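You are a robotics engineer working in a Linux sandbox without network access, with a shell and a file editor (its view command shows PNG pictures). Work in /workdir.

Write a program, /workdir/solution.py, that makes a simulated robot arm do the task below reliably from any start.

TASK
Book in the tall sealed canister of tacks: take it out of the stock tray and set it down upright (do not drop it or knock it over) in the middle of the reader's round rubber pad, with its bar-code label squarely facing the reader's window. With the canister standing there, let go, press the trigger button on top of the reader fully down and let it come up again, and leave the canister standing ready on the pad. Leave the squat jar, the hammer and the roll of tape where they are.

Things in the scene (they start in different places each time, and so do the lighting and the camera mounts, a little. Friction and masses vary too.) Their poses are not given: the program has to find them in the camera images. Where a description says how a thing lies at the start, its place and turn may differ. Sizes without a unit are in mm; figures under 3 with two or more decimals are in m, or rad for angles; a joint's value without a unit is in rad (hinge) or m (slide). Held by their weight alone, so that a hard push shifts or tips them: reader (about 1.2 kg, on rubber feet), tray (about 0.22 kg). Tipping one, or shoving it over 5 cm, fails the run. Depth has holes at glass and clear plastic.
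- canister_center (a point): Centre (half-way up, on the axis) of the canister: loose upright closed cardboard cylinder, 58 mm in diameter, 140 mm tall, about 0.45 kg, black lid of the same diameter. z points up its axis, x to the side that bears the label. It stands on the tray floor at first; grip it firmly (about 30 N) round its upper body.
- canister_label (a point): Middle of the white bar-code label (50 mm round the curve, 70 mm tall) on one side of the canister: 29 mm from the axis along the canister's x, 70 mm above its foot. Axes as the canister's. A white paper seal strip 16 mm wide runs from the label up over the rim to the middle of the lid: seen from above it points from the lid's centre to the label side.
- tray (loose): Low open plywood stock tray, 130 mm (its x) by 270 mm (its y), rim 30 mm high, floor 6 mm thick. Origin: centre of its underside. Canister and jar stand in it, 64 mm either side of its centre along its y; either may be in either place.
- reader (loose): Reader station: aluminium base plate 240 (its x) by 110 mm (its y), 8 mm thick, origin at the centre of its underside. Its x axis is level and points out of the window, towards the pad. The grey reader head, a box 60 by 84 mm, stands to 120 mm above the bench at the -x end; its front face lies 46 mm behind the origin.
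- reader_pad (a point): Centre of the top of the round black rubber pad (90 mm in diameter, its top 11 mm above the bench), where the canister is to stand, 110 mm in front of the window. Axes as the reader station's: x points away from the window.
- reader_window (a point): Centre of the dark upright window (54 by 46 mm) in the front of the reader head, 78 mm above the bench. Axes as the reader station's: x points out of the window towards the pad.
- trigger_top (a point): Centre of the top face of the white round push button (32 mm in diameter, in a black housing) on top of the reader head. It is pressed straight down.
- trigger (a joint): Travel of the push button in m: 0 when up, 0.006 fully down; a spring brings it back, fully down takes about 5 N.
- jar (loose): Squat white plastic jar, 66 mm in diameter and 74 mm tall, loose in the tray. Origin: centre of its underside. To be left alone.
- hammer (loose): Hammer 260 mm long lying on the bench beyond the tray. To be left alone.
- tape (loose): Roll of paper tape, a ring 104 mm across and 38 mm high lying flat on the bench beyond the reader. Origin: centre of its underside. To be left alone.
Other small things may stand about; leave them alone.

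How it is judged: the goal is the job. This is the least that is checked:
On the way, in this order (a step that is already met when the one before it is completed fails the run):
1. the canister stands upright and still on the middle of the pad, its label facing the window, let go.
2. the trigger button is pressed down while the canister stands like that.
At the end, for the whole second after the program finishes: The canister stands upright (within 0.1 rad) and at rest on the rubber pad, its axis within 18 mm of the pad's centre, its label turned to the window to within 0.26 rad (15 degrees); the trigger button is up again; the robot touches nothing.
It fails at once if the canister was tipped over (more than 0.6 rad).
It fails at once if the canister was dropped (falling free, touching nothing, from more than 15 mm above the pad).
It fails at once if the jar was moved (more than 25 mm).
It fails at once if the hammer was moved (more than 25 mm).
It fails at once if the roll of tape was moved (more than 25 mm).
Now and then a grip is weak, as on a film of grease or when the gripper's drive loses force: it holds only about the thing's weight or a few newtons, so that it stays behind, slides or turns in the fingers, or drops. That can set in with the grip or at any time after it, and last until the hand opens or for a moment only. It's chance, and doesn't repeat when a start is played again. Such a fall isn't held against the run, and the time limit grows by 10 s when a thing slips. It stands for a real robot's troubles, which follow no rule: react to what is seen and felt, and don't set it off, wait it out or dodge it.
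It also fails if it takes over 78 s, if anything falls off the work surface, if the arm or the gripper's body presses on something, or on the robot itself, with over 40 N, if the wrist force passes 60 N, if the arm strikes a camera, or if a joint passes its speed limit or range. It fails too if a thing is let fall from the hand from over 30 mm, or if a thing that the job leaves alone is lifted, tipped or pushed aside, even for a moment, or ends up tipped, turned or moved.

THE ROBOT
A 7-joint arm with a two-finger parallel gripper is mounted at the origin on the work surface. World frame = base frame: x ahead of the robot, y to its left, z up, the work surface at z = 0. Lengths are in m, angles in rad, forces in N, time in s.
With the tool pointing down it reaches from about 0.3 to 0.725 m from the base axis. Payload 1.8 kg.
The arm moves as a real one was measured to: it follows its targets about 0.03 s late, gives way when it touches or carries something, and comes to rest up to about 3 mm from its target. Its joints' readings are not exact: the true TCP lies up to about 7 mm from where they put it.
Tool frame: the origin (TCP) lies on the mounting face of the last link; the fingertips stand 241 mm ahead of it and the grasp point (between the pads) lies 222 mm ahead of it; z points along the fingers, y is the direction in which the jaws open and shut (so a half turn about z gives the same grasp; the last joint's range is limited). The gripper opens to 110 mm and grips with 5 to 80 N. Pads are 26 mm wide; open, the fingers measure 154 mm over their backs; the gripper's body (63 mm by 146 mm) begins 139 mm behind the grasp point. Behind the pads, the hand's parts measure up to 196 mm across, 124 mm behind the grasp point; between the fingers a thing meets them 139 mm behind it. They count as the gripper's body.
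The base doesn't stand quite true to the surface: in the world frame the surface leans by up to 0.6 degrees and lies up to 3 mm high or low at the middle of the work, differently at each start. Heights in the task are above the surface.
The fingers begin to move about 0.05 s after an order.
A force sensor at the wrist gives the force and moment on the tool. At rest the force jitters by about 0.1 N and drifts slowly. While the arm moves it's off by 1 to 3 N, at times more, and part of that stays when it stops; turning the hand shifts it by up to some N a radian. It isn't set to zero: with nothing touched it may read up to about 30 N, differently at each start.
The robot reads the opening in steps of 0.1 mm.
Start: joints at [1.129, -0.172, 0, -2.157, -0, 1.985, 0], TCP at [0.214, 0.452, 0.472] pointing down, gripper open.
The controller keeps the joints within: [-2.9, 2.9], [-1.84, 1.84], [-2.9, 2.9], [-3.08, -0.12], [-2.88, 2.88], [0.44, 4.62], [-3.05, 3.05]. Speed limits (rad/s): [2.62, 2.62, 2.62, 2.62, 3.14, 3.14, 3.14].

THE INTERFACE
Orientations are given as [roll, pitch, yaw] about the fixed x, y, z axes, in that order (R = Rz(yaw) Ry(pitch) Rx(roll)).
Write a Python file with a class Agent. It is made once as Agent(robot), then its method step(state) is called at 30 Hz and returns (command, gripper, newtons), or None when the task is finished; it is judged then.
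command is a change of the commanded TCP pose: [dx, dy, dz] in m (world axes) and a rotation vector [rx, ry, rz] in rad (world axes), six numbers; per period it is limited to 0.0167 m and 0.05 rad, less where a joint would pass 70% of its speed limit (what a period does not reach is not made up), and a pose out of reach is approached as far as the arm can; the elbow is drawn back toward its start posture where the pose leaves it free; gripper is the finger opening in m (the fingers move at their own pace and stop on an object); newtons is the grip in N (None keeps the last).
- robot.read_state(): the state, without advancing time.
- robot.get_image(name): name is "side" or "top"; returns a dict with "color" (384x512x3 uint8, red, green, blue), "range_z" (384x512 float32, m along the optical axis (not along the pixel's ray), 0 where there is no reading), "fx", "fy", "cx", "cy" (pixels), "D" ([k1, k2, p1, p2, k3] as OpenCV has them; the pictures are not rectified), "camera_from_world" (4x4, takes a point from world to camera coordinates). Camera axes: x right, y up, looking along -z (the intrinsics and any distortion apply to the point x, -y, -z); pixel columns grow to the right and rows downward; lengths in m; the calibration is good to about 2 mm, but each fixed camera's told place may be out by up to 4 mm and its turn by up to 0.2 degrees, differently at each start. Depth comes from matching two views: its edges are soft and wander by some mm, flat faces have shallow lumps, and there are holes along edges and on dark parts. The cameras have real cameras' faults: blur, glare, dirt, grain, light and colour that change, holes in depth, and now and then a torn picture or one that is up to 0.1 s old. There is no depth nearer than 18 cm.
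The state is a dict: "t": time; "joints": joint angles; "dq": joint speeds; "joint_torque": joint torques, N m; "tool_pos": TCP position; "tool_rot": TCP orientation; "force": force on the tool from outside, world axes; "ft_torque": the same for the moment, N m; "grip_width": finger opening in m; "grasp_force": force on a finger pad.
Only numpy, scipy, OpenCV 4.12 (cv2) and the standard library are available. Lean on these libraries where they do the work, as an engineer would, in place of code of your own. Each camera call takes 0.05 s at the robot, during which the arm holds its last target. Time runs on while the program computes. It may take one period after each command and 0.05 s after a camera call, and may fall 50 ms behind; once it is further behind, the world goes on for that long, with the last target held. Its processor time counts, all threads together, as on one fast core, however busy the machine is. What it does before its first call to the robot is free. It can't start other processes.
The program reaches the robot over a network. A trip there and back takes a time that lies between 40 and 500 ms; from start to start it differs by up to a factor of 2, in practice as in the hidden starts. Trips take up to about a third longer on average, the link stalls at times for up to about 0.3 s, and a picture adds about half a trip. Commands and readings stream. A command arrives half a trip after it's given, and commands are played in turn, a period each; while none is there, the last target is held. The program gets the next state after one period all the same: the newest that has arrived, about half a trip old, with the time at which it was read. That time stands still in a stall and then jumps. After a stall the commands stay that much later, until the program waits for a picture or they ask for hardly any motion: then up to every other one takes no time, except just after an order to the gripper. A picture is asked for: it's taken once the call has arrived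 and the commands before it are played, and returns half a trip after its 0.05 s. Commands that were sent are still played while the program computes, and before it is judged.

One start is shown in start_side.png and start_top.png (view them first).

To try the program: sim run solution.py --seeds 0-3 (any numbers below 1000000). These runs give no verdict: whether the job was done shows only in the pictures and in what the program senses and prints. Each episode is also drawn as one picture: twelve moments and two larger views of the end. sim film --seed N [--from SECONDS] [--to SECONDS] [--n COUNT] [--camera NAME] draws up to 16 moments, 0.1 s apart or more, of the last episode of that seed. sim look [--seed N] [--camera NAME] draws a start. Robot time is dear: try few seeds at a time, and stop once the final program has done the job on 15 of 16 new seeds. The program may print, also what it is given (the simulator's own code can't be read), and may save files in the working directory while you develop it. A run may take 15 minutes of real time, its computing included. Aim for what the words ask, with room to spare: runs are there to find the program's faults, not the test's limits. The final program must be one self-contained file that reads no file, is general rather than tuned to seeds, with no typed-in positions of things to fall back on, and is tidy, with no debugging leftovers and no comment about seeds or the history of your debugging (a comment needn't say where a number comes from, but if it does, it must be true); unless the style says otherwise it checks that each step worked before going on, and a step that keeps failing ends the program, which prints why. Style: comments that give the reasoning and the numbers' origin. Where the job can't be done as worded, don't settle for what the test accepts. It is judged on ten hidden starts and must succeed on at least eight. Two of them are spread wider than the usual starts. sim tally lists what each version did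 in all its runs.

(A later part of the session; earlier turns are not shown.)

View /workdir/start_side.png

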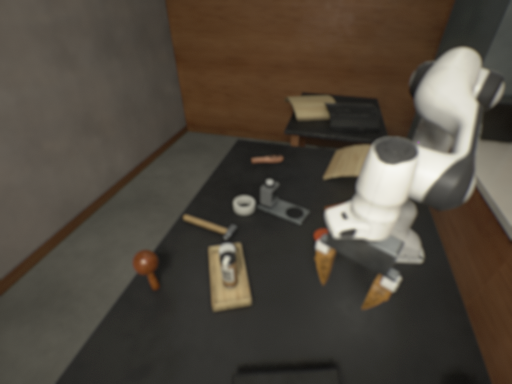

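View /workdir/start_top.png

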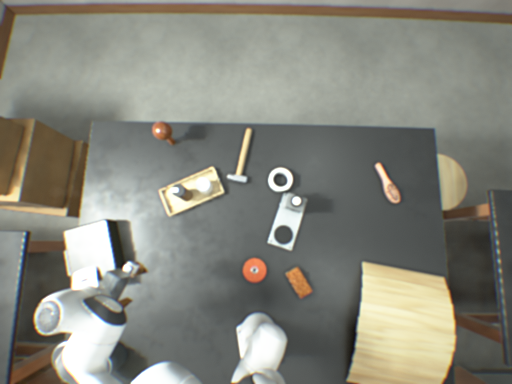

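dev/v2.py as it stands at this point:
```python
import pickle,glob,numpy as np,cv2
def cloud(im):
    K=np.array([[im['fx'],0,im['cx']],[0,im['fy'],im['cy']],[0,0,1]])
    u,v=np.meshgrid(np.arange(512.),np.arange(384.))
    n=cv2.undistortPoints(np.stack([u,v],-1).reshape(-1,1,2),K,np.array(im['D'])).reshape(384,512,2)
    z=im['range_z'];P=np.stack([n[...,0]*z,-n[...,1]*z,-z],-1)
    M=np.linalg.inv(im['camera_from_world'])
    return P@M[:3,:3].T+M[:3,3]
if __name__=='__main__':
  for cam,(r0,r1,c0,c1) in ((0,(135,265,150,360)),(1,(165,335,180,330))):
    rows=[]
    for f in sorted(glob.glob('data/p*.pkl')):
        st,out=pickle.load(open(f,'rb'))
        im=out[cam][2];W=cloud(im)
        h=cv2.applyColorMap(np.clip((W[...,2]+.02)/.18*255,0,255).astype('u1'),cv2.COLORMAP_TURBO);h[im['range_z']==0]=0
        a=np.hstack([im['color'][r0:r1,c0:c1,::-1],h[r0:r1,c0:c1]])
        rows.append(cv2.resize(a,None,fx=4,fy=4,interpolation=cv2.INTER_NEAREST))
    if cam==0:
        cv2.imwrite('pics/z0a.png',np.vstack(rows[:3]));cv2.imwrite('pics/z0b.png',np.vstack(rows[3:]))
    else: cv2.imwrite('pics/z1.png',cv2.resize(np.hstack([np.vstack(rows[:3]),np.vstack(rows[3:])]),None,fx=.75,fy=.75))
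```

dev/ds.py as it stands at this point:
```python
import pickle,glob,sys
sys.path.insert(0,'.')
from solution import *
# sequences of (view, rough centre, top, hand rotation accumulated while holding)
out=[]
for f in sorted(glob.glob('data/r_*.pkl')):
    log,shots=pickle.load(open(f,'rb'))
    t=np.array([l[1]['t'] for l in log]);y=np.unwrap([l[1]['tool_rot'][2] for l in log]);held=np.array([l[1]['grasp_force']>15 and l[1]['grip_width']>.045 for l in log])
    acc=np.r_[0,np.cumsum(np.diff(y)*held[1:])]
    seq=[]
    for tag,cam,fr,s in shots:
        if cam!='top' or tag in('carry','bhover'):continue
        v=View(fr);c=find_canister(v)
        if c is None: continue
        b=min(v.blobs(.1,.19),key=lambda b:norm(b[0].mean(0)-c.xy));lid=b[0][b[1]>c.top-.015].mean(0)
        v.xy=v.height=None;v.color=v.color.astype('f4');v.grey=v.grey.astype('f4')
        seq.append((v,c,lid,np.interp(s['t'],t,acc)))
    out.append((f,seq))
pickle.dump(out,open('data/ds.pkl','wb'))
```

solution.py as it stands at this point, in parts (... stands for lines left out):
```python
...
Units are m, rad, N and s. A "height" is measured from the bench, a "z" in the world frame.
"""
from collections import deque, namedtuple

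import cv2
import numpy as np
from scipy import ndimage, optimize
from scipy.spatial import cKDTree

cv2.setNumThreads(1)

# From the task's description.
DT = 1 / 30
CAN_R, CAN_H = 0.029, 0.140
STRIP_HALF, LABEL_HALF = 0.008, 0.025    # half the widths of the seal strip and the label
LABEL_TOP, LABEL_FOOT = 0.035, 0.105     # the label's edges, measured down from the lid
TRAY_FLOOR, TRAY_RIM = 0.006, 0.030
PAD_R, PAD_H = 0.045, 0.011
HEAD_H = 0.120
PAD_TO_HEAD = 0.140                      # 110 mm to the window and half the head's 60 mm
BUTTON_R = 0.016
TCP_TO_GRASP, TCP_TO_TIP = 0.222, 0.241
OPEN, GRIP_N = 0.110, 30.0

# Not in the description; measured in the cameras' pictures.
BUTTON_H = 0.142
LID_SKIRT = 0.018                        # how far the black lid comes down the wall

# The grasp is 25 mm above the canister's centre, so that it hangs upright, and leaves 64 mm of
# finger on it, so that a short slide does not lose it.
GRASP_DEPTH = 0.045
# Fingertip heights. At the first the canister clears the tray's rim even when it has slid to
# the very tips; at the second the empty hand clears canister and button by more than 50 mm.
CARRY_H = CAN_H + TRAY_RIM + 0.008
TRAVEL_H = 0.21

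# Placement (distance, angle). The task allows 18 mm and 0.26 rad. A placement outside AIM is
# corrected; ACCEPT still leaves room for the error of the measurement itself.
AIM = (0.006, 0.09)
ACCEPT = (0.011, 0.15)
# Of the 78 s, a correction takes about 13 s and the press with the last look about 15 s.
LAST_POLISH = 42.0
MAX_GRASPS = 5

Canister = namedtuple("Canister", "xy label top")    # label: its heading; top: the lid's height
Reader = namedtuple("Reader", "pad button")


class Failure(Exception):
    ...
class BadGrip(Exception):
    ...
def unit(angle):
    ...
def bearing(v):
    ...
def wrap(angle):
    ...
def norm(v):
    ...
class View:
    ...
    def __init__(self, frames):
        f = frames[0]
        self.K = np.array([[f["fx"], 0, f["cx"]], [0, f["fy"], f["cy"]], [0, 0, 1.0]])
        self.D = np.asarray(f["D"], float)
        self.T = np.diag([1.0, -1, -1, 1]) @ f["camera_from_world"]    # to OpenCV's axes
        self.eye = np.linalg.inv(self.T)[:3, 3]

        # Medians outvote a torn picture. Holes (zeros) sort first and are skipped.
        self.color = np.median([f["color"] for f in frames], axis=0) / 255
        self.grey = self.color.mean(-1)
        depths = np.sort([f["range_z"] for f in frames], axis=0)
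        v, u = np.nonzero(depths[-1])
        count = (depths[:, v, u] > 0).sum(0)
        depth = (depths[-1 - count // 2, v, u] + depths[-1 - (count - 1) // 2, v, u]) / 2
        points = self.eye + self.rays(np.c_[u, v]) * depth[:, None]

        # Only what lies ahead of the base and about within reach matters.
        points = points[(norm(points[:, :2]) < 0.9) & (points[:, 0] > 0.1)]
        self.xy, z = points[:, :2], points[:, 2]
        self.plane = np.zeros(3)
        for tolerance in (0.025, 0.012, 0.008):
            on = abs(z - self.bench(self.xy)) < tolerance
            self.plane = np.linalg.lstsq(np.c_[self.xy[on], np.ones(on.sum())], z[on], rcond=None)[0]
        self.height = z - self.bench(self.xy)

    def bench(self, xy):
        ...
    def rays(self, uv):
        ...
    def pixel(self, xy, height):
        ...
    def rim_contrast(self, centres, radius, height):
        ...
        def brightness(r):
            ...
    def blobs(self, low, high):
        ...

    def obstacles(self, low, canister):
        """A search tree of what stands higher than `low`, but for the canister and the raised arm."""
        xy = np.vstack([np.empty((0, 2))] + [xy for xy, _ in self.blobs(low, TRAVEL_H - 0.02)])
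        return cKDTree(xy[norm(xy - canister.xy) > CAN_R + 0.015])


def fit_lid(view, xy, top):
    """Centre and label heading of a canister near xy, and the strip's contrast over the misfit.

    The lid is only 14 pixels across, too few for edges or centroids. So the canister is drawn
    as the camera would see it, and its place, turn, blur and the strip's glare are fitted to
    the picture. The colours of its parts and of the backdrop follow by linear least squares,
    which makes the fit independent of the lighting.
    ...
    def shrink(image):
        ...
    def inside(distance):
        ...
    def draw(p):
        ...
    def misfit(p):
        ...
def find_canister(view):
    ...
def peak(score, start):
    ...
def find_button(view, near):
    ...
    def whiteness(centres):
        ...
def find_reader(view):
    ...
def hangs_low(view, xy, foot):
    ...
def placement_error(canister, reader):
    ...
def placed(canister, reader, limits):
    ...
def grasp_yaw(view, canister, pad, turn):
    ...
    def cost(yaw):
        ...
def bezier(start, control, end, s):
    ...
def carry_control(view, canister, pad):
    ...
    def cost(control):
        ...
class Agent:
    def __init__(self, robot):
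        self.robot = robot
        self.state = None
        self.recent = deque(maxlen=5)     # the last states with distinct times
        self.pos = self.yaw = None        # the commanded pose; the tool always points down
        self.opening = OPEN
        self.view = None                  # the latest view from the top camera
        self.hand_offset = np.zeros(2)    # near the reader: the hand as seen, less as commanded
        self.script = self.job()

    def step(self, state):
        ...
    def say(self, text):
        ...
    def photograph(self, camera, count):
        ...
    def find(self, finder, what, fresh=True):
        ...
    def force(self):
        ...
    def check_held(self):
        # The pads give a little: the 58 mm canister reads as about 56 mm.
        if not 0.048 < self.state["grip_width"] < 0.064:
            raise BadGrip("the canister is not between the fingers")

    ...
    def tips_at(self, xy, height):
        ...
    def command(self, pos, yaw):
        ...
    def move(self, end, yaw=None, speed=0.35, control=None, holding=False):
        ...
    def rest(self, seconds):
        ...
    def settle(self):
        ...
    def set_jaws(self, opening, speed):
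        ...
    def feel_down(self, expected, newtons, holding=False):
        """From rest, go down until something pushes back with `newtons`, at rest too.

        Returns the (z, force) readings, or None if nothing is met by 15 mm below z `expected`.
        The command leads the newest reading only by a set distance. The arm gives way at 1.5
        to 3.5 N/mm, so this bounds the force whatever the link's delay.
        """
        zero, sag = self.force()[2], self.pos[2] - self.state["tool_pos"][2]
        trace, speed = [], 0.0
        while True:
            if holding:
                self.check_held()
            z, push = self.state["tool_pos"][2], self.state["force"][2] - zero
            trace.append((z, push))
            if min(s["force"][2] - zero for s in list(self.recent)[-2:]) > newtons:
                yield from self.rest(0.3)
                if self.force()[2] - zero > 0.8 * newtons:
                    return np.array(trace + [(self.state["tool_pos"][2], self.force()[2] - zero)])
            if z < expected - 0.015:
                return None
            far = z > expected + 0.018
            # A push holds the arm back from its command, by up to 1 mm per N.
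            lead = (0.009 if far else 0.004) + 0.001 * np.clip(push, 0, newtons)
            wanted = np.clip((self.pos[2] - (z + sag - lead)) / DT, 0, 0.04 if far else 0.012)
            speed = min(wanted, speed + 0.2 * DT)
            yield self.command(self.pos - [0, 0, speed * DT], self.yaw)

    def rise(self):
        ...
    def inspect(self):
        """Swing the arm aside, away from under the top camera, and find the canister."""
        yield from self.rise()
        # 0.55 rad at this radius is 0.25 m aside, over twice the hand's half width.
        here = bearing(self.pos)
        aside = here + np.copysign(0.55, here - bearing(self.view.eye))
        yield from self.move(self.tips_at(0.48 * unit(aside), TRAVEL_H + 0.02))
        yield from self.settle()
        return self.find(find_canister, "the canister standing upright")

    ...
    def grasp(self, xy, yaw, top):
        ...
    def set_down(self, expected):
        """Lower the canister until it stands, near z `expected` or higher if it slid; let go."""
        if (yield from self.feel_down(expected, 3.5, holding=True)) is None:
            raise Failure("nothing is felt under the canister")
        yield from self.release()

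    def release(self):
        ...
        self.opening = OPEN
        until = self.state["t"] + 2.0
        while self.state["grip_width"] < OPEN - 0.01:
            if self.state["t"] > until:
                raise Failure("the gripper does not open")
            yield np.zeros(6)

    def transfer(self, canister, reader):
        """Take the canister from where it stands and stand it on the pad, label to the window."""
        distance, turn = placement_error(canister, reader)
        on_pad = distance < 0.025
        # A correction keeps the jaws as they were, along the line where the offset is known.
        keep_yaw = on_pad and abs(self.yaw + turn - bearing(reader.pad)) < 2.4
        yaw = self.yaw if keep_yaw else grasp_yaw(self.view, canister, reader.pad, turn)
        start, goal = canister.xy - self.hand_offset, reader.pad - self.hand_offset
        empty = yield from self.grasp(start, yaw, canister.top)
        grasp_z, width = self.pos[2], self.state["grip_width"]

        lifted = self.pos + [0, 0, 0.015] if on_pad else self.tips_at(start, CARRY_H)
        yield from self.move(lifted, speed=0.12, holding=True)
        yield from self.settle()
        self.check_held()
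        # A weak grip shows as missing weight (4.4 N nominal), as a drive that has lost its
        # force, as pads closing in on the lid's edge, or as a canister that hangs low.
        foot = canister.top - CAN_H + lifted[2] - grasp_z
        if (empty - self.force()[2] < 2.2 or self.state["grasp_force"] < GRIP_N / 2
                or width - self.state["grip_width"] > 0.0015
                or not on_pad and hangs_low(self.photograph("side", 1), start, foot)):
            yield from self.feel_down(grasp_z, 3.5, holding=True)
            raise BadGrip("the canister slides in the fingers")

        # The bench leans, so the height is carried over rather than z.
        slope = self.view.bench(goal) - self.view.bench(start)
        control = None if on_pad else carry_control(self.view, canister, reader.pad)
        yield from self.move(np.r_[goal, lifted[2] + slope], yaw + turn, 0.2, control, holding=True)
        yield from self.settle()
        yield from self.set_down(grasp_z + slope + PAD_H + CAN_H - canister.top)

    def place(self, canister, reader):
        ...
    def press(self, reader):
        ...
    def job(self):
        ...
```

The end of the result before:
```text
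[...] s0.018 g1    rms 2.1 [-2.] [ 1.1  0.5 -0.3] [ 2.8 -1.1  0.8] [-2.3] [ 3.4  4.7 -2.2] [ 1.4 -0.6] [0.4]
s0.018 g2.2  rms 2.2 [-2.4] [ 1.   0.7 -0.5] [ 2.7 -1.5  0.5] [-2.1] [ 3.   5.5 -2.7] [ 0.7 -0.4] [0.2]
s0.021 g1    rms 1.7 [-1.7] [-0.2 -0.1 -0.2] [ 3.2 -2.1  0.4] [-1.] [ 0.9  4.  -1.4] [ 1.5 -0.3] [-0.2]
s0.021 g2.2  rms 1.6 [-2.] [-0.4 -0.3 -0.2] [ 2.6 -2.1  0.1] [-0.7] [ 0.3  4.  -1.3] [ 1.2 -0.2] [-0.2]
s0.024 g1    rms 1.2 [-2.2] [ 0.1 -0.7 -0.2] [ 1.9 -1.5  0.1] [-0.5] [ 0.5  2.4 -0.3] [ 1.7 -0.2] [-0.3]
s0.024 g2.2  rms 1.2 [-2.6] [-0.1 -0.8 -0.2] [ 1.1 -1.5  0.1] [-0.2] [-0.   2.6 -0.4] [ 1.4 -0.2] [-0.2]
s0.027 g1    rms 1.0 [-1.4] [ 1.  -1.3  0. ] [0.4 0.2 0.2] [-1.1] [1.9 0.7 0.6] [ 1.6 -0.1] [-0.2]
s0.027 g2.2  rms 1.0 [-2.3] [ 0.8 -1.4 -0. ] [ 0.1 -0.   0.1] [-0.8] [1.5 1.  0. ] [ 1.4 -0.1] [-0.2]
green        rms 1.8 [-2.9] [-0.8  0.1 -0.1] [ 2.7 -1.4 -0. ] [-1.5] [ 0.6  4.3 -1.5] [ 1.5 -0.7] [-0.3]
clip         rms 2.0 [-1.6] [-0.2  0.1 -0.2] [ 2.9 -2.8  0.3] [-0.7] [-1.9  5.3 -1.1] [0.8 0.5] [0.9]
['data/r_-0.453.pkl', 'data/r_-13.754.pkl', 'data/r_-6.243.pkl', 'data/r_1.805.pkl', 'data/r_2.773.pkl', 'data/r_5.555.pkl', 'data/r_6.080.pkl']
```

```bash
cd /workdir; cat > dev/newfit.py <<'E'
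def fit_strip(view, xy, top):
    """Centre and label heading of a lid near xy, and its strip's contrast over the misfit.

    The lid is only 14 pixels across and its outline merges with dark backdrops, but the strip
    always stands out. So a blurred bar is fitted to it, within the lid only: the bar's edges
    give the heading and its inner end gives the centre. Glare widens the bar alike all round.
    """
    u0, v0 = np.round(view.pixel(xy, top)).astype(int)
    u, v = (a.ravel() for a in np.meshgrid(u0 + np.arange(-11, 12), v0 + np.arange(-11, 12)))
    rays = view.rays(np.c_[u, v])
    places = view.eye[:2] + rays[:, :2] / -rays[:, 2:] * (view.eye[2] - view.bench(xy) - top)
    seen = view.grey[v, u]

    def ramp(distance):
        """An edge about a pixel wide, so that pixels enter the fit gradually."""
        return np.clip(distance / 0.004 + 0.5, 0, 1)

    def misfit(p, weight):
        centre, heading, (glare, blur, dark, white) = p[:2], p[2], p[3:]
        along, across = (places - centre) @ unit(heading), (places - centre) @ unit(heading + np.pi / 2)
        bar = ((ndtr((STRIP_HALF + glare - across) / blur) - ndtr((-STRIP_HALF - glare - across) / blur))
               * ndtr((along + glare) / blur))
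        return (weight * (dark + (white - dark) * bar - seen))[weight > 0]

    # The bright side of the lid's middle gives a first heading.
    middle = norm(places - xy) < 0.02
    heading = bearing((seen[middle] - seen[middle].mean()) @ (places[middle] - xy))
    p = np.r_[xy, heading, 0.001, 0.0035, seen[middle].min(), seen[middle].max()]
    # The pixels used follow the estimate: a cautious circle first, then nearly the whole lid.
    for radius in (0.020, 0.024, 0.026):
        q = places - p[:2]
        weight = (ramp(radius - norm(q)) * ramp(q @ unit(p[2]) + 0.014)
                  * ramp(0.021 - abs(q @ unit(p[2] + np.pi / 2))))
        fit = optimize.least_squares(
            misfit, p, args=(weight,), x_scale=[0.001, 0.001, 0.05, 0.001, 0.001, 0.05, 0.05], max_nfev=20,
            bounds=(np.r_[xy - 0.012, -np.inf, -0.002, 0.0015, -1, -1], np.r_[xy + 0.012, np.inf, 0.005, 0.008, 2, 2]))
        p = fit.x
    return p[:2], wrap(p[2]), (p[6] - p[5]) / (fit.fun.std() + 1e-6)
E
cat > dev/t7.py <<'E'
import pickle,sys,time
sys.path.insert(0,'.')
from solution import *
from scipy.special import ndtr
exec(open('dev/newfit.py').read())
np.set_printoptions(precision=1,suppress=True,linewidth=200)
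DS=pickle.load(open('data/ds.pkl','rb'));rg=np.random.default_rng(0)
for f,seq in DS:
  for v,c,l,acc in seq:
    t=time.time();xy,a,q=fit_strip(v,l,c.top);t=time.time()-t
    R=[fit_strip(v,l+rg.uniform(-.004,.004,2),c.top) for _ in range(12)]
    print(f[5:],'%.1f q%.0f t%.2f'%(np.degrees(wrap(a-acc)),q,t),xy*1e3,'vs old',(xy-c.xy)*1e3,'vs depth',(xy-l)*1e3,'along %.1f %.1f'%((xy-c.xy)@unit(a)*1e3,(xy-l)@unit(a)*1e3),'jit %.1f %.1f'%(np.degrees(max(abs(wrap(r[1]-a)) for r in R)),1e3*max(norm(r[0]-xy) for r in R)))
E
python3 dev/t7.py
```

```text
r_-0.453.pkl 72.5 q37 t0.06 [598.7 169.7] vs old [0.4 0.5] vs depth [3.4 1.1] along 0.6 2.1 jit 0.0 0.0
r_-0.453.pkl 71.7 q57 t0.02 [ 515.8 -294.9] vs old [1.5 0.4] vs depth [ 0.8 -3.9] along 1.5 -0.5 jit 0.0 0.0
r_-13.754.pkl 28.6 q32 t0.03 [557.4  70. ] vs old [-1.2  1.9] vs depth [3.3 1.6] along -0.2 3.6 jit 0.0 0.0
r_-13.754.pkl 29.6 q36 t0.05 [ 520.  -319.4] vs old [ 1.1 -0.3] vs depth [ 3.1 -2.2] along 1.0 2.5 jit 0.0 0.0
r_-13.754.pkl 28.3 q44 t0.04 [ 522.7 -322.4] vs old [ 1.  -0.1] vs depth [ 2.  -2.6] along 0.9 0.9 jit 0.0 0.0
r_-13.754.pkl 28.4 q52 t0.03 [ 522.9 -323. ] vs old [ 0.9 -0.1] vs depth [ 2.8 -2.3] along 0.8 1.8 jit 0.0 0.0
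r_-6.243.pkl -68.3 q32 t0.03 [444.6 235.2] vs old [-0.2  0.5] vs depth [-0.5  5.3] along -0.5 -5.1 jit 0.0 0.0
r_-6.243.pkl -67.0 q49 t0.05 [ 456.7 -215. ] vs old [ 0.3 -0.4] vs depth [ 0.3 -2.3] along 0.4 0.9 jit 0.0 0.0
r_-6.243.pkl -67.9 q37 t0.03 [ 462.4 -218.9] vs old [-0.4 -0.6] vs depth [-0.9 -2.3] along -0.2 -0.2 jit 0.0 0.0
r_-6.243.pkl -67.7 q41 t0.03 [ 462.2 -218.9] vs old [-0.5 -0.7] vs depth [-0.4 -3.1] along -0.3 0.5 jit 0.0 0.0
r_1.805.pkl 87.8 q36 t0.04 [494.6  91.6] vs old [ 0.2 -0.7] vs depth [2.5 0.3] along -0.6 0.4 jit 0.0 0.0
r_1.805.pkl 87.9 q25 t0.03 [ 366.1 -232.6] vs old [1.3 1.7] vs depth [ 1.  -2.8] along 0.9 1.6 jit 0.0 0.0
r_2.773.pkl 148.8 q22 t0.05 [491.2 369.1] vs old [-0.3  0.3] vs depth [1.3 3.1] along 0.4 0.5 jit 0.0 0.0
r_2.773.pkl 149.4 q26 t0.05 [ 484.9 -259.6] vs old [ 1.9 -2.6] vs depth [ 2.1 -2.1] along 2.4 2.5 jit 0.0 0.0
r_2.773.pkl 149.9 q21 t0.05 [ 492.6 -260.1] vs old [ 4.6 -0.9] vs depth [ 2.4 -3.3] along 4.6 2.7 jit 0.0 0.0
r_2.773.pkl 150.0 q21 t0.06 [ 492.7 -260.2] vs old [ 1.5 -1.8] vs depth [ 2.6 -3.7] along 1.6 2.8 jit 0.0 0.0
r_5.555.pkl 62.0 q23 t0.05 [517.9  94. ] vs old [-1.1  0.7] vs depth [2.  3.5] along 0.1 4.0 jit 0.0 0.0
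r_5.555.pkl 62.6 q33 t0.05 [ 501.1 -119.6] vs old [ 0.3 -0.2] vs depth [ 0.6 -1.9] along 0.3 1.1 jit 0.0 0.0
r_5.555.pkl 62.6 q33 t0.06 [ 501.2 -119.7] vs old [ 0.3 -0.2] vs depth [ 0.3 -1. ] along 0.4 0.5 jit 0.0 0.0
r_6.080.pkl 139.4 q23 t0.05 [558.8 188.1] vs old [-0.1  0.1] vs depth [1.7 3.2] along 0.2 0.8 jit 0.0 0.0
r_6.080.pkl 139.2 q29 t0.06 [558.6 187.9] vs old [ 0. -0.] vs depth [2.1 3.2] along -0.0 0.5 jit 0.0 0.0
```

```bash
cd /workdir; cat > dev/t8.py <<'E'
import pickle,sys,numpy as np,itertools
np.set_printoptions(precision=1,suppress=True,linewidth=200)
for f in sys.argv[1:]:
    log,shots=pickle.load(open('data/'+f,'rb'))
    print(f)
    P=[l for l in log if l[0].startswith('press/feel')]
    if P:
        z=np.array([l[1]['tool_pos'][2] for l in P]);F=np.array([l[1]['force'][2] for l in P]);F-=F[:5].mean();z=(z-z[-1])*1e3
        print('  press',np.array([np.median(F[(z>a)&(z<a+1)]) if ((z>a)&(z<a+1)).any() else np.nan for a in range(11)]),'start',z[0].round(1))
    print('  ',' | '.join('%s %.1f F%.1f w%.1f'%(k.replace('place/','').replace('transfer/',''),len(g)/30,g[-1][1]['force'][2]-log[0][1]['force'][2],g[-1][1]['grip_width']*1e3) for k,g in ((k,list(g)) for k,g in itertools.groupby(log,lambda l:l[0].replace('/rest','')))))
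E
python3 dev/t8.py r_5.555.pkl r_-13.754.pkl r_2.773.pkl r_-6.243.pkl
```

```text
r_5.555.pkl
  press [ 9.8  4.5  3.8  3.4  2.9  2.4  1.9 -0.4  nan -0.9  0.5] start 17.0
   grasp/move 3.3 F-0.5 w110.1 | grasp/settle 0.3 F-0.2 w110.1 | grasp/set_jaws 0.7 F-0.3 w67.9 | grasp 0.5 F0.5 w55.8 | move 1.2 F-4.9 w55.8 | settle 0.4 F-5.2 w55.8 | move 1.7 F-4.8 w55.8 | settle 0.5 F-5.4 w55.8 | set_down/feel_down 5.4 F5.3 w55.7 | set_down/release/set_jaws 0.4 F5.3 w55.7 | set_down/release 0.4 F-0.4 w94.6 | inspect/rise/move 1.0 F-1.1 w110.1 | inspect/move 1.2 F1.5 w110.1 | inspect/settle 0.7 F-0.3 w110.1 | press/move 2.1 F1.6 w0.4 | press/settle 0.6 F-0.4 w0.4 | press/feel_down 2.0 F14.0 w0.4 | press/move 0.8 F0.3 w0.4 | inspect/rise/move 0.5 F-1.1 w0.4 | inspect/move 1.5 F-1.0 w0.4 | inspect/settle 0.7 F-0.3 w0.4 |  0.0 F-0.6 w0.4
r_-13.754.pkl
  press [10.   4.7  4.   3.5  3.8  nan  2.3  nan  0.8  1.6  1. ] start 12.4
   grasp/move 3.5 F2.4 w110.1 | grasp/settle 0.5 F0.5 w110.1 | grasp/set_jaws 0.7 F0.1 w74.1 | grasp 0.5 F0.4 w55.7 | move 1.2 F-4.0 w55.7 | settle 0.5 F-5.0 w55.7 | move 3.0 F-4.8 w55.7 | settle 0.4 F-4.6 w55.7 | set_down/feel_down 4.1 F2.8 w55.7 | set_down/release/set_jaws 0.4 F0.6 w57.9 | set_down/release 0.4 F-0.1 w99.1 | inspect/rise/move 1.0 F1.1 w110.1 | inspect/move 1.4 F-0.7 w110.1 | inspect/settle 0.7 F-0.0 w110.1 | grasp/move 2.6 F-0.6 w110.1 | grasp/settle 0.4 F0.1 w110.1 | grasp/set_jaws 0.7 F0.1 w65.2 | grasp 0.5 F1.4 w55.7 | move 0.4 F-6.1 w55.7 | settle 0.5 F-4.6 w55.7 | move 0.3 F-5.4 w55.7 | settle 0.4 F-4.7 w55.7 | set_down/feel_down 1.7 F3.3 w55.7 | set_down/release/set_jaws 0.4 F0.6 w59.5 | set_down/release 0.3 F0.0 w99.1 | inspect/rise/move 0.9 F-0.1 w110.1 | inspect/move 1.4 F-0.7 w110.1 | inspect/settle 0.6 F0.1 w110.1 | press/move 2.6 F2.4 w0.4 | press/settle 0.7 F-0.3 w0.4 | press/feel_down 1.8 F15.2 w0.4 | press/move 0.7 F4.6 w0.4 | inspect/rise/move 0.5 F-2.8 w0.4 | inspect/move 1.7 F0.3 w0.4 | inspect/settle 0.6 F-0.0 w0.4 |  0.0 F-0.3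 w0.4
r_2.773.pkl
  press [9.8 5.1 4.2 4.1 3.2 2.7 1.4 0.7 0.  0.  nan] start 17.2
   grasp/move 2.6 F-1.4 w110.1 | grasp/settle 0.4 F0.1 w110.1 | grasp/set_jaws 0.7 F0.2 w71.7 | grasp 0.5 F0.1 w55.8 | move 1.2 F-4.2 w55.8 | settle 0.4 F-4.3 w55.8 | move 5.2 F-4.4 w55.8 | settle 0.3 F-3.8 w55.8 | set_down/feel_down 5.4 F2.6 w55.8 | set_down/release/set_jaws 0.4 F3.6 w55.8 | set_down/release 0.5 F-0.1 w97.0 | inspect/rise/move 1.0 F0.6 w110.1 | inspect/move 1.3 F2.2 w110.1 | inspect/settle 0.8 F-0.1 w110.1 | grasp/move 2.5 F-0.4 w110.1 | grasp/settle 0.4 F0.4 w110.1 | grasp/set_jaws 0.7 F0.2 w69.0 | grasp 0.5 F1.0 w55.7 | move 0.4 F-5.0 w55.7 | settle 0.6 F-3.9 w55.7 | move 0.3 F-4.1 w55.7 | settle 0.4 F-4.1 w55.7 | set_down/feel_down 2.0 F5.4 w55.7 | set_down/release/set_jaws 0.4 F4.4 w57.2 | set_down/release 0.4 F-0.1 w91.6 | inspect/rise/move 1.0 F-1.1 w110.1 | inspect/move 1.3 F0.9 w110.1 | inspect/settle 1.0 F-0.1 w110.1 | press/move 2.3 F1.0 w0.4 | press/settle 0.7 F-0.1 w0.4 | press/feel_down 2.6 F15.7 w0.4 | press/move 0.9 F3.4 w0.4 | inspect/rise/move 0.5 F-1.5 w0.4 | inspect/move 1.7 F-0.7 w0.4 | inspect/settle 0.9 F0.3 w0.4 |  0.0 F-0.0 w0.4
r_-6.243.pkl
  press [10.3  4.7  4.3  3.4  2.9  2.7  1.9  0.5 -0.1  0.1 -0.2] start 25.3
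   grasp/move 3.2 F-0.0 w110.1 | grasp/settle 0.4 F0.3 w110.1 | grasp/set_jaws 0.7 F0.2 w68.4 | grasp 0.5 F0.4 w55.9 | move 1.2 F-5.0 w55.9 | settle 0.3 F-4.7 w55.9 | move 4.1 F-4.4 w55.9 | settle 0.5 F-4.4 w55.9 | set_down/feel_down 6.7 F0.6 w55.9 | set_down/release/set_jaws 0.4 F3.2 w55.9 | set_down/release 0.6 F0.2 w99.1 | inspect/rise/move 1.0 F0.8 w110.1 | inspect/move 1.2 F0.8 w110.1 | inspect/settle 0.9 F-0.2 w110.1 | grasp/move 2.4 F-1.3 w110.1 | grasp/settle 0.4 F0.4 w110.1 | grasp/set_jaws 0.7 F0.4 w70.9 | grasp 0.5 F0.9 w55.7 | move 0.4 F-4.6 w55.7 | settle 0.6 F-4.6 w55.7 | move 0.3 F-4.7 w55.7 | settle 0.4 F-4.6 w55.7 | set_down/feel_down 2.3 F2.3 w55.7 | set_down/release/set_jaws 0.4 F1.3 w57.7 | set_down/release 0.4 F0.1 w97.0 | inspect/rise/move 1.0 F-1.8 w110.1 | inspect/move 1.2 F0.0 w110.1 | inspect/settle 0.7 F0.2 w110.1 | press/move 2.1 F1.9 w0.4 | press/settle 0.5 F-0.0 w0.4 | press/feel_down 2.8 F15.4 w0.4 | press/move 1.1 F0.1 w0.4 | inspect/rise/move 0.5 F-1.5 w0.4 | inspect/move 1.5 F-0.5 w0.4 | inspect/settle 0.8 F-0.2 w0.4 |  0.0 F-0.2 w0.4
```

```bash
cd /workdir; python3 - <<'E'
s=open('solution.py').read()
def R(a,b):
    global s
    assert s.count(a)==1,(s.count(a),a)
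    s=s.replace(a,b)
i,j=s.index('def fit_lid'),s.index('def peak')
s=s[:i]+open('dev/newfit.py').read()+'''

def find_canister(view, reader):
    """The standing canister: a top of the lid's size and height with a white strip on it."""
    best, best_quality = None, 8.0    # real lids score above 20
    for xy, height in view.blobs(0.10, 0.19):
        top = np.percentile(height, 65)    # the lower points belong to the wall
        lid = xy[height > top - 0.015]
        centre, sides, _ = cv2.minAreaRect(lid.astype(np.float32))
        # No least size is asked for, since the black lid may have holes in its depth.
        if abs(top - CAN_H - TRAY_FLOOR) < 0.014 and max(sides) < 0.085 and norm(centre - reader.button) > 0.05:
            centre, label, quality = fit_strip(view, lid.mean(0), top)
            if quality > best_quality:
                best, best_quality = Canister(centre, label, top), quality
    return best


'''+s[j:]
R("from scipy.spatial import cKDTree\n","from scipy.spatial import cKDTree\nfrom scipy.special import ndtr\n")
R("""STRIP_HALF, LABEL_HALF = 0.008, 0.025    # half the widths of the seal strip and the label
LABEL_TOP, LABEL_FOOT = 0.035, 0.105     # the label's edges, measured down from the lid
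""","""STRIP_HALF = 0.008     # half the seal strip's width
""")
R("PAD_TO_HEAD = 0.140                      #","PAD_TO_HEAD = 0.140    #")
R("""# Not in the description; measured in the cameras' pictures.
BUTTON_H = 0.142
LID_SKIRT = 0.018                        # how far the black lid comes down the wall
""","""# Not in the description; measured with the top camera's depth.
BUTTON_H = 0.142
""")
R("BUTTON_R = 0.016","BUTTON_R, BUTTON_TRAVEL = 0.016, 0.006")
R("""        self.color = np.median([f["color"] for f in frames], axis=0) / 255
        self.grey = self.color.mean(-1)
""","""        self.grey = np.median([cv2.cvtColor(f["color"], cv2.COLOR_RGB2GRAY) for f in frames], axis=0) / 255
""")
R("""# Placement (distance, angle). The task allows 18 mm and 0.26 rad. A placement outside AIM is
# corrected; ACCEPT still leaves room for the error of the measurement itself.
AIM = (0.006, 0.09)
ACCEPT = (0.011, 0.15)
# Of the 78 s, a correction takes about 13 s and the press with the last look about 15 s.
LAST_POLISH = 42.0
""","""# Placement (distance, angle). The task allows 18 mm and 0.26 rad; the measurement repeats to
# about 1 mm and 0.02 rad. A placement outside AIM is corrected. ACCEPT holds once that has been
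# done or time is short, and STAYED for the last look, so that noise alone does not undo it.
AIM = (0.006, 0.08)
ACCEPT = (0.011, 0.15)
STAYED = (0.014, 0.20)
ON_PAD = 0.025    # this near its centre, the canister has only to be shifted on the pad
# Of the 78 s, a correction takes about 13 s and the press with the last look about 14 s.
LAST_POLISH = 44.0
""")
R("""        self.hand_offset =""","""        self.reader = None
        self.hand_offset =""")
R("""        # The pads give a little: the 58 mm canister reads as about 56 mm.
        if not 0.048 < self.state["grip_width"] < 0.064:
""","""        # The 58 mm canister reads as about 56 mm; without it the jaws shut at once.
        if self.state["grip_width"] < 0.040:
""")
R("""            # A push holds the arm back from its command, by up to 1 mm per N.
            lead = (0.009 if far else 0.004) + 0.001 * np.clip(push, 0, newtons)
""","""            # A push holds the arm back from its command, so the short lead grows with it.
            lead = 0.009 if far else 0.004 + 0.0007 * np.clip(push, 0, newtons)
""")
R("""        return self.find(find_canister, "the canister standing upright")""","""        return self.find(lambda view: find_canister(view, self.reader), "the canister standing upright")""")
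R("""        if (yield from self.feel_down(expected, 3.5, holding=True)) is None:
            raise Failure("nothing is felt under the canister")
        yield from self.release()
""","""        # Having gone 15 mm too far unresisted, the fingers are sliding down a standing canister.
        if (yield from self.feel_down(expected, 3.5, holding=True)) is None:
            raise BadGrip("the canister's landing was not felt")
        # The arm's push is taken back first, lest it spring and drag the canister along.
        yield from self.move(np.r_[self.pos[:2], self.state["tool_pos"][2] - 0.0005], speed=0.03)
""")
R("""near z `expected` or higher if it slid; let go.""","""near z `expected`, or higher if it has slid.""")
i=s.index("    def transfer")
s=s[:i]+'''    def transfer(self, canister, wary):
        """Take the canister from where it stands and stand it on the pad, label to the window."""
        pad = self.reader.pad
        distance, turn = placement_error(canister, self.reader)
        on_pad = distance < ON_PAD
        # Of the two ways round, take the one that leaves the last joint less to do.
        swing = bearing(pad) - bearing(canister.xy)
        turn = swing + wrap(turn - swing)
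        # A correction keeps the jaws as they were, along the line where the offset is known.
        keep_yaw = on_pad and abs(self.yaw + turn - bearing(pad)) < 2.2
        yaw = self.yaw if keep_yaw else grasp_yaw(self.view, canister, pad, turn)
        start, goal = canister.xy - self.hand_offset, pad - self.hand_offset
        empty = yield from self.grasp(start, yaw, canister.top)
        grasp_z, width = self.pos[2], self.state["grip_width"]

        lifted = self.pos + [0, 0, 0.015] if on_pad else self.tips_at(start, CARRY_H)
        yield from self.move(lifted, speed=0.12, holding=True)
        yield from self.settle()
        self.check_held()
        # A weak grip shows as missing weight (half of the nominal 4.4 N), as a drive that has
        # lost its force, as pads closing in on the lid's edge, or as a canister that hangs low.
        # The last alone does not bar the carry, so it counts only while `wary`.
        foot = canister.top - CAN_H + lifted[2] - grasp_z
        if (empty - self.force()[2] < 2.2 or self.state["grasp_force"] < GRIP_N / 2
                or width - self.state["grip_width"] > 0.0015
                or (wary and not on_pad and hangs_low(self.photograph("side", 1), start, foot))):
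            yield from self.set_down(grasp_z)
            raise BadGrip("the canister slides in the fingers")

        # The bench leans, so the height is carried over rather than z.
        slope = self.view.bench(goal) - self.view.bench(start)
        control = None if on_pad else carry_control(self.view, canister, pad)
        yield from self.move(np.r_[goal, lifted[2] + slope], yaw + turn, 0.2, control, holding=True)
        yield from self.settle()
        yield from self.set_down(grasp_z + slope + PAD_H + CAN_H - canister.top)

    def place(self, canister):
        """Transfer the canister until it is seen to stand right."""
        for attempt in range(MAX_GRASPS):
            correcting = placement_error(canister, self.reader)[0] < ON_PAD
            released_at = None
            try:
                yield from self.transfer(canister, wary=attempt < 2)
                released_at = self.pos[:2]
            except BadGrip as trouble:
                self.say(f"{trouble}; opening the hand and looking again")
            yield from self.release()
            canister = yield from self.inspect()
            distance, turn = placement_error(canister, self.reader)
            self.say(f"canister {1000 * distance:.1f} mm from the pad's centre, label {np.degrees(turn):.1f} degrees off")

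            # The jaws centre the canister between them, so along their line it marks where the
            # hand truly was. More than 15 mm is beyond the errors of camera and arm.
            if released_at is not None and norm(canister.xy - released_at) < ON_PAD:
                jaws = unit(self.yaw + np.pi / 2)
                self.hand_offset = jaws * np.clip((canister.xy - released_at) @ jaws, -0.015, 0.015)
            if placed(canister, self.reader, ACCEPT if correcting or self.state["t"] > LAST_POLISH else AIM):
                return
        raise Failure(f"the canister does not stand right after {MAX_GRASPS} grasps")

    def stroke(self, stop):
        """Press the button, whose stop is near z `stop`. True if it went down and rises again."""
        free = self.force()[2]
        # 9 N is well past the spring's 5 N, and far from upsetting the reader.
        trace = yield from self.feel_down(stop, 9.0)
        if trace is None:
            return False
        # The spring is felt all along the travel, from about 2 N at its top. Anything rigid
        # shows no force until the last 2 mm.
        (stop, newtons), (z, push) = trace[-1], trace.T
        spring = push[(z > stop + 0.0035) & (z < stop + BUTTON_TRAVEL)]
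        if not (len(spring) and 1.2 < np.median(spring) < 6.0):
            return False
        # Backed off half the travel, the fingers still feel the button if it follows them up.
        yield from self.move(np.r_[self.pos[:2], stop + BUTTON_TRAVEL / 2], speed=0.03)
        yield from self.rest(0.5)
        following = self.force()[2] - free
        self.say(f"trigger pressed to its stop with {newtons:.1f} N, pushes back with {following:.1f} N half-way up")
        return following > 0.8

    def press(self):
        """Press the trigger with the shut fingers and lift them off it."""
        # The tips are narrow along the jaws' line, where the hand's offset is known, so the
        # yaw is kept. Should they land on the housing, places round about are tried.
        self.opening = 0.0
        centre = self.reader.button - self.hand_offset
        yield from self.move(self.tips_at(centre, TRAVEL_H))
        for xy in [centre, *(centre + 0.008 * unit(self.yaw + np.pi * np.array([0, 1, 0.5, -0.5])))]:
            # The tips' height is uncertain by about 10 mm.
            hover = self.tips_at(xy, BUTTON_H + 0.022)
            yield from self.move(hover, speed=0.15)
            yield from self.settle()
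            pressed = yield from self.stroke(self.tips_at(xy, BUTTON_H - BUTTON_TRAVEL)[2])
            yield from self.move(hover, speed=0.08)
            if pressed:
                return
            self.say("the button's travel was not felt")
        raise Failure("the trigger cannot be pressed")

    def job(self):
        self.reader = self.find(find_reader, "the reader")
        canister = self.find(lambda view: find_canister(view, self.reader), "the canister", fresh=False)
        for _ in range(2):
            yield from self.place(canister)
            yield from self.press()
            canister = yield from self.inspect()
            if placed(canister, self.reader, STAYED):
                return
            self.say("the canister no longer stands right")
        raise Failure("the canister does not stay in place")
'''
open('solution.py','w').write(s)
E
cat > dev/t9.py <<'E'
import pickle,glob,sys
sys.path.insert(0,'.')
import solution
from solution import *
np.set_printoptions(precision=4,suppress=True,legacy='1.25')
fs=solution.fit_strip;Q=[]
def g(*a): r=fs(*a);Q.append(round(r[2]));return r
solution.fit_strip=g
for f in sorted(glob.glob('data/r_*.pkl')):
    r=None;o=[]
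    for tag,cam,fr,s in pickle.load(open(f,'rb'))[1]:
        if cam!='top' or tag in('carry','bhover'):continue
        v=View(fr)
        if r is None:
            r=find_reader(v);o.append((round(np.percentile(v.rim_contrast(r.pad,PAD_R,PAD_H),25),2),round(-v.rim_contrast(r.button,BUTTON_R,BUTTON_H).mean(),2)))
        c=find_canister(v,r);d,t=placement_error(c,r);o.append((round(d*1e3,1),round(np.degrees(t),1)))
    print(f,o)
print(Q)
E
python3 dev/t9.py && cat solution.py dev/wrap.py > dev/a3.py && sim run dev/a3.py --seeds 7-12
```

```text
data/r_-0.453.pkl [(0.28, 0.46), (477.8, -53.1), (5.5, 0.6)]
data/r_-13.754.pkl [(0.35, 0.44), (394.4, -8.9), (5.3, 7.1), (1.4, -1.3), (1.3, -1.4)]
data/r_-6.243.pkl [(0.33, 0.48), (454.0, 50.5), (7.4, -1.4), (1.3, -0.7), (1.5, -0.9)]
data/r_1.805.pkl [(0.25, 0.45), (352.6, -101.9), (10.5, -0.8)]
data/r_2.773.pkl [(0.37, 0.36), (627.6, -161.6), (6.0, -0.8), (2.9, -9.0), (3.1, -9.1)]
data/r_5.555.pkl [(0.33, 0.44), (209.6, -70.8), (5.9, 4.1), (5.9, 4.2)]
data/r_6.080.pkl [(0.38, 0.39), (474.1, -124.5), (473.8, -124.3)]
[33, 61, 30, 34, 42, 51, 31, 47, 37, 45, 34, 25, 21, 26, 21, 21, 22, 33, 33, 21, 27]
seed 7: ran (36.78 s, 0.28 s of it while the program computed)
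  peaks (forces smoothed over 0.04 s; joint_speed as a share of its limit): {'wrist_N': 14.71, 'joint_speed': 0.25}
  printed:
     24.2 s  canister 1.5 mm from the pad's centre, label -0.6 degrees off
     31.5 s  trigger pressed to its stop with 13.9 N, pushes back with 2.9 N half-way up
     34.4 s  done
    r_3.291.pkl [-0.00054844 -0.00095447]
seed 8: ran (37.12 s, 0.3 s of it while the program computed)
  peaks (forces smoothed over 0.04 s; joint_speed as a share of its limit): {'wrist_N': 16.22, 'joint_speed': 0.21}
  printed:
     23.8 s  canister 2.7 mm from the pad's centre, label -1.6 degrees off
     31.6 s  trigger pressed to its stop with 14.0 N, pushes back with 2.5 N half-way up
     34.7 s  done
    r_-0.207.pkl [-0.00169106 -0.00145123]
seed 9: ran (3.4 s, 0.23 s of it while the program computed)
  peaks (forces smoothed over 0.04 s; joint_speed as a share of its limit): {'wrist_N': 0.04, 'joint_speed': 0.0}
  printed:
      0.0 s  stopped: cannot see the canister
    r_-6.170.pkl [0. 0.]
seed 10: ran (32.06 s, 0.38 s of it while the program computed)
  peaks (forces smoothed over 0.04 s; joint_speed as a share of its limit): {'wrist_N': 14.4, 'joint_speed': 0.3}
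  printed:
     20.2 s  canister 5.0 mm from the pad's centre, label -2.0 degrees off
     26.6 s  trigger pressed to its stop with 13.9 N, pushes back with 2.6 N half-way up
     29.6 s  done
    r_3.903.pkl [-0.0045673  -0.00138315]
seed 11: ran (32.32 s, 0.33 s of it while the program computed)
  peaks (forces smoothed over 0.04 s; joint_speed as a share of its limit): {'wrist_N': 13.57, 'joint_speed': 0.26}
  printed:
     20.3 s  canister 4.5 mm from the pad's centre, label -0.3 degrees off
     27.2 s  trigger pressed to its stop with 13.0 N, pushes back with 2.6 N half-way up
     30.2 s  done
    r_-9.215.pkl [-0.00025298  0.0044206 ]
seed 12: ran (49.5 s, 0.25 s of it while the program computed)
  peaks (forces smoothed over 0.04 s; joint_speed as a share of its limit): {'wrist_N': 15.31, 'joint_speed': 0.25}
  printed:
     21.8 s  canister 7.9 mm from the pad's centre, label -0.9 degrees off
     34.8 s  canister 0.4 mm from the pad's centre, label -0.2 degrees off
     43.6 s  trigger pressed to its stop with 12.3 N, pushes back with 3.0 N half-way up
     46.8 s  done
    r_4.683.pkl [-0.00636518  0.00192938]
seed 7 drawn, picture: /workdir/pics/film_19_7.png
seed 8 drawn, picture: /workdir/pics/film_19_8.png
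seed 10 drawn, picture: /workdir/pics/film_19_10.png
seed 11 drawn, picture: /workdir/pics/film_19_11.png
seed 12 drawn, picture: /workdir/pics/film_19_12.png
6 run
```

```bash
cd /workdir; cat > dev/t10.py <<'E'
import pickle,glob,sys
sys.path.insert(0,'.')
from solution import *
from v2 import cloud
np.set_printoptions(precision=4,suppress=True,legacy='1.25')
rows=[]
for tag,cam,fr,s in pickle.load(open('data/'+sys.argv[1],'rb'))[1]:
    v=View(fr);print(find_reader(v))
    for xy,h in v.blobs(.1,.19):
        top=np.percentile(h,65);lid=xy[h>top-.015];c,sd,_=cv2.minAreaRect(lid.astype('f4'));print('  ',len(h),top,np.array(c),np.array(sd),fit_strip(v,lid.mean(0),top) if abs(top-.146)<.014 else '')
    im=fr[0];W=cloud(im);h=cv2.applyColorMap(np.clip((W[...,2]+.02)/.18*255,0,255).astype('u1'),cv2.COLORMAP_TURBO);h[im['range_z']==0]=0
    rows.append(cv2.resize(np.hstack([im['color'][135:265,150:360,::-1],h[135:265,150:360]]),None,fx=4,fy=4,interpolation=0))
cv2.imwrite('pics/o.png',np.vstack(rows[:2]))
E
python3 dev/t10.py r_-6.170.pkl
```

View /workdir/pics/o.png

```text
Reader(pad=array([ 0.4628, -0.163 ]), button=array([ 0.6025, -0.1799]))
   163 0.14552994902041408 [0.5155 0.191 ] [0.056  0.0475] (array([0.5168, 0.192 ]), -3.105379502966189, 7.913270748614053)
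   220 0.12292778803690313 [ 0.602  -0.1757] [0.0794 0.0585] 
Reader(pad=array([ 0.4636, -0.1628]), button=array([ 0.6022, -0.1799]))
   167 0.14690381993194615 [0.5164 0.1891] [0.0514 0.0542] (array([0.5164, 0.1917]), -3.1172503346915352, 7.712114873037133)
   262 0.12543388674333064 [ 0.6018 -0.175 ] [0.0784 0.0587] 
Reader(pad=array([ 0.4631, -0.1627]), button=array([ 0.6022, -0.1798]))
   168 0.1448850096417585 [0.5159 0.1891] [0.0523 0.051 ] (array([0.5168, 0.192 ]), -3.120040413166154, 7.84601681975527)
   259 0.12566589344165746 [ 0.6026 -0.1767] [0.0741 0.0619]
```

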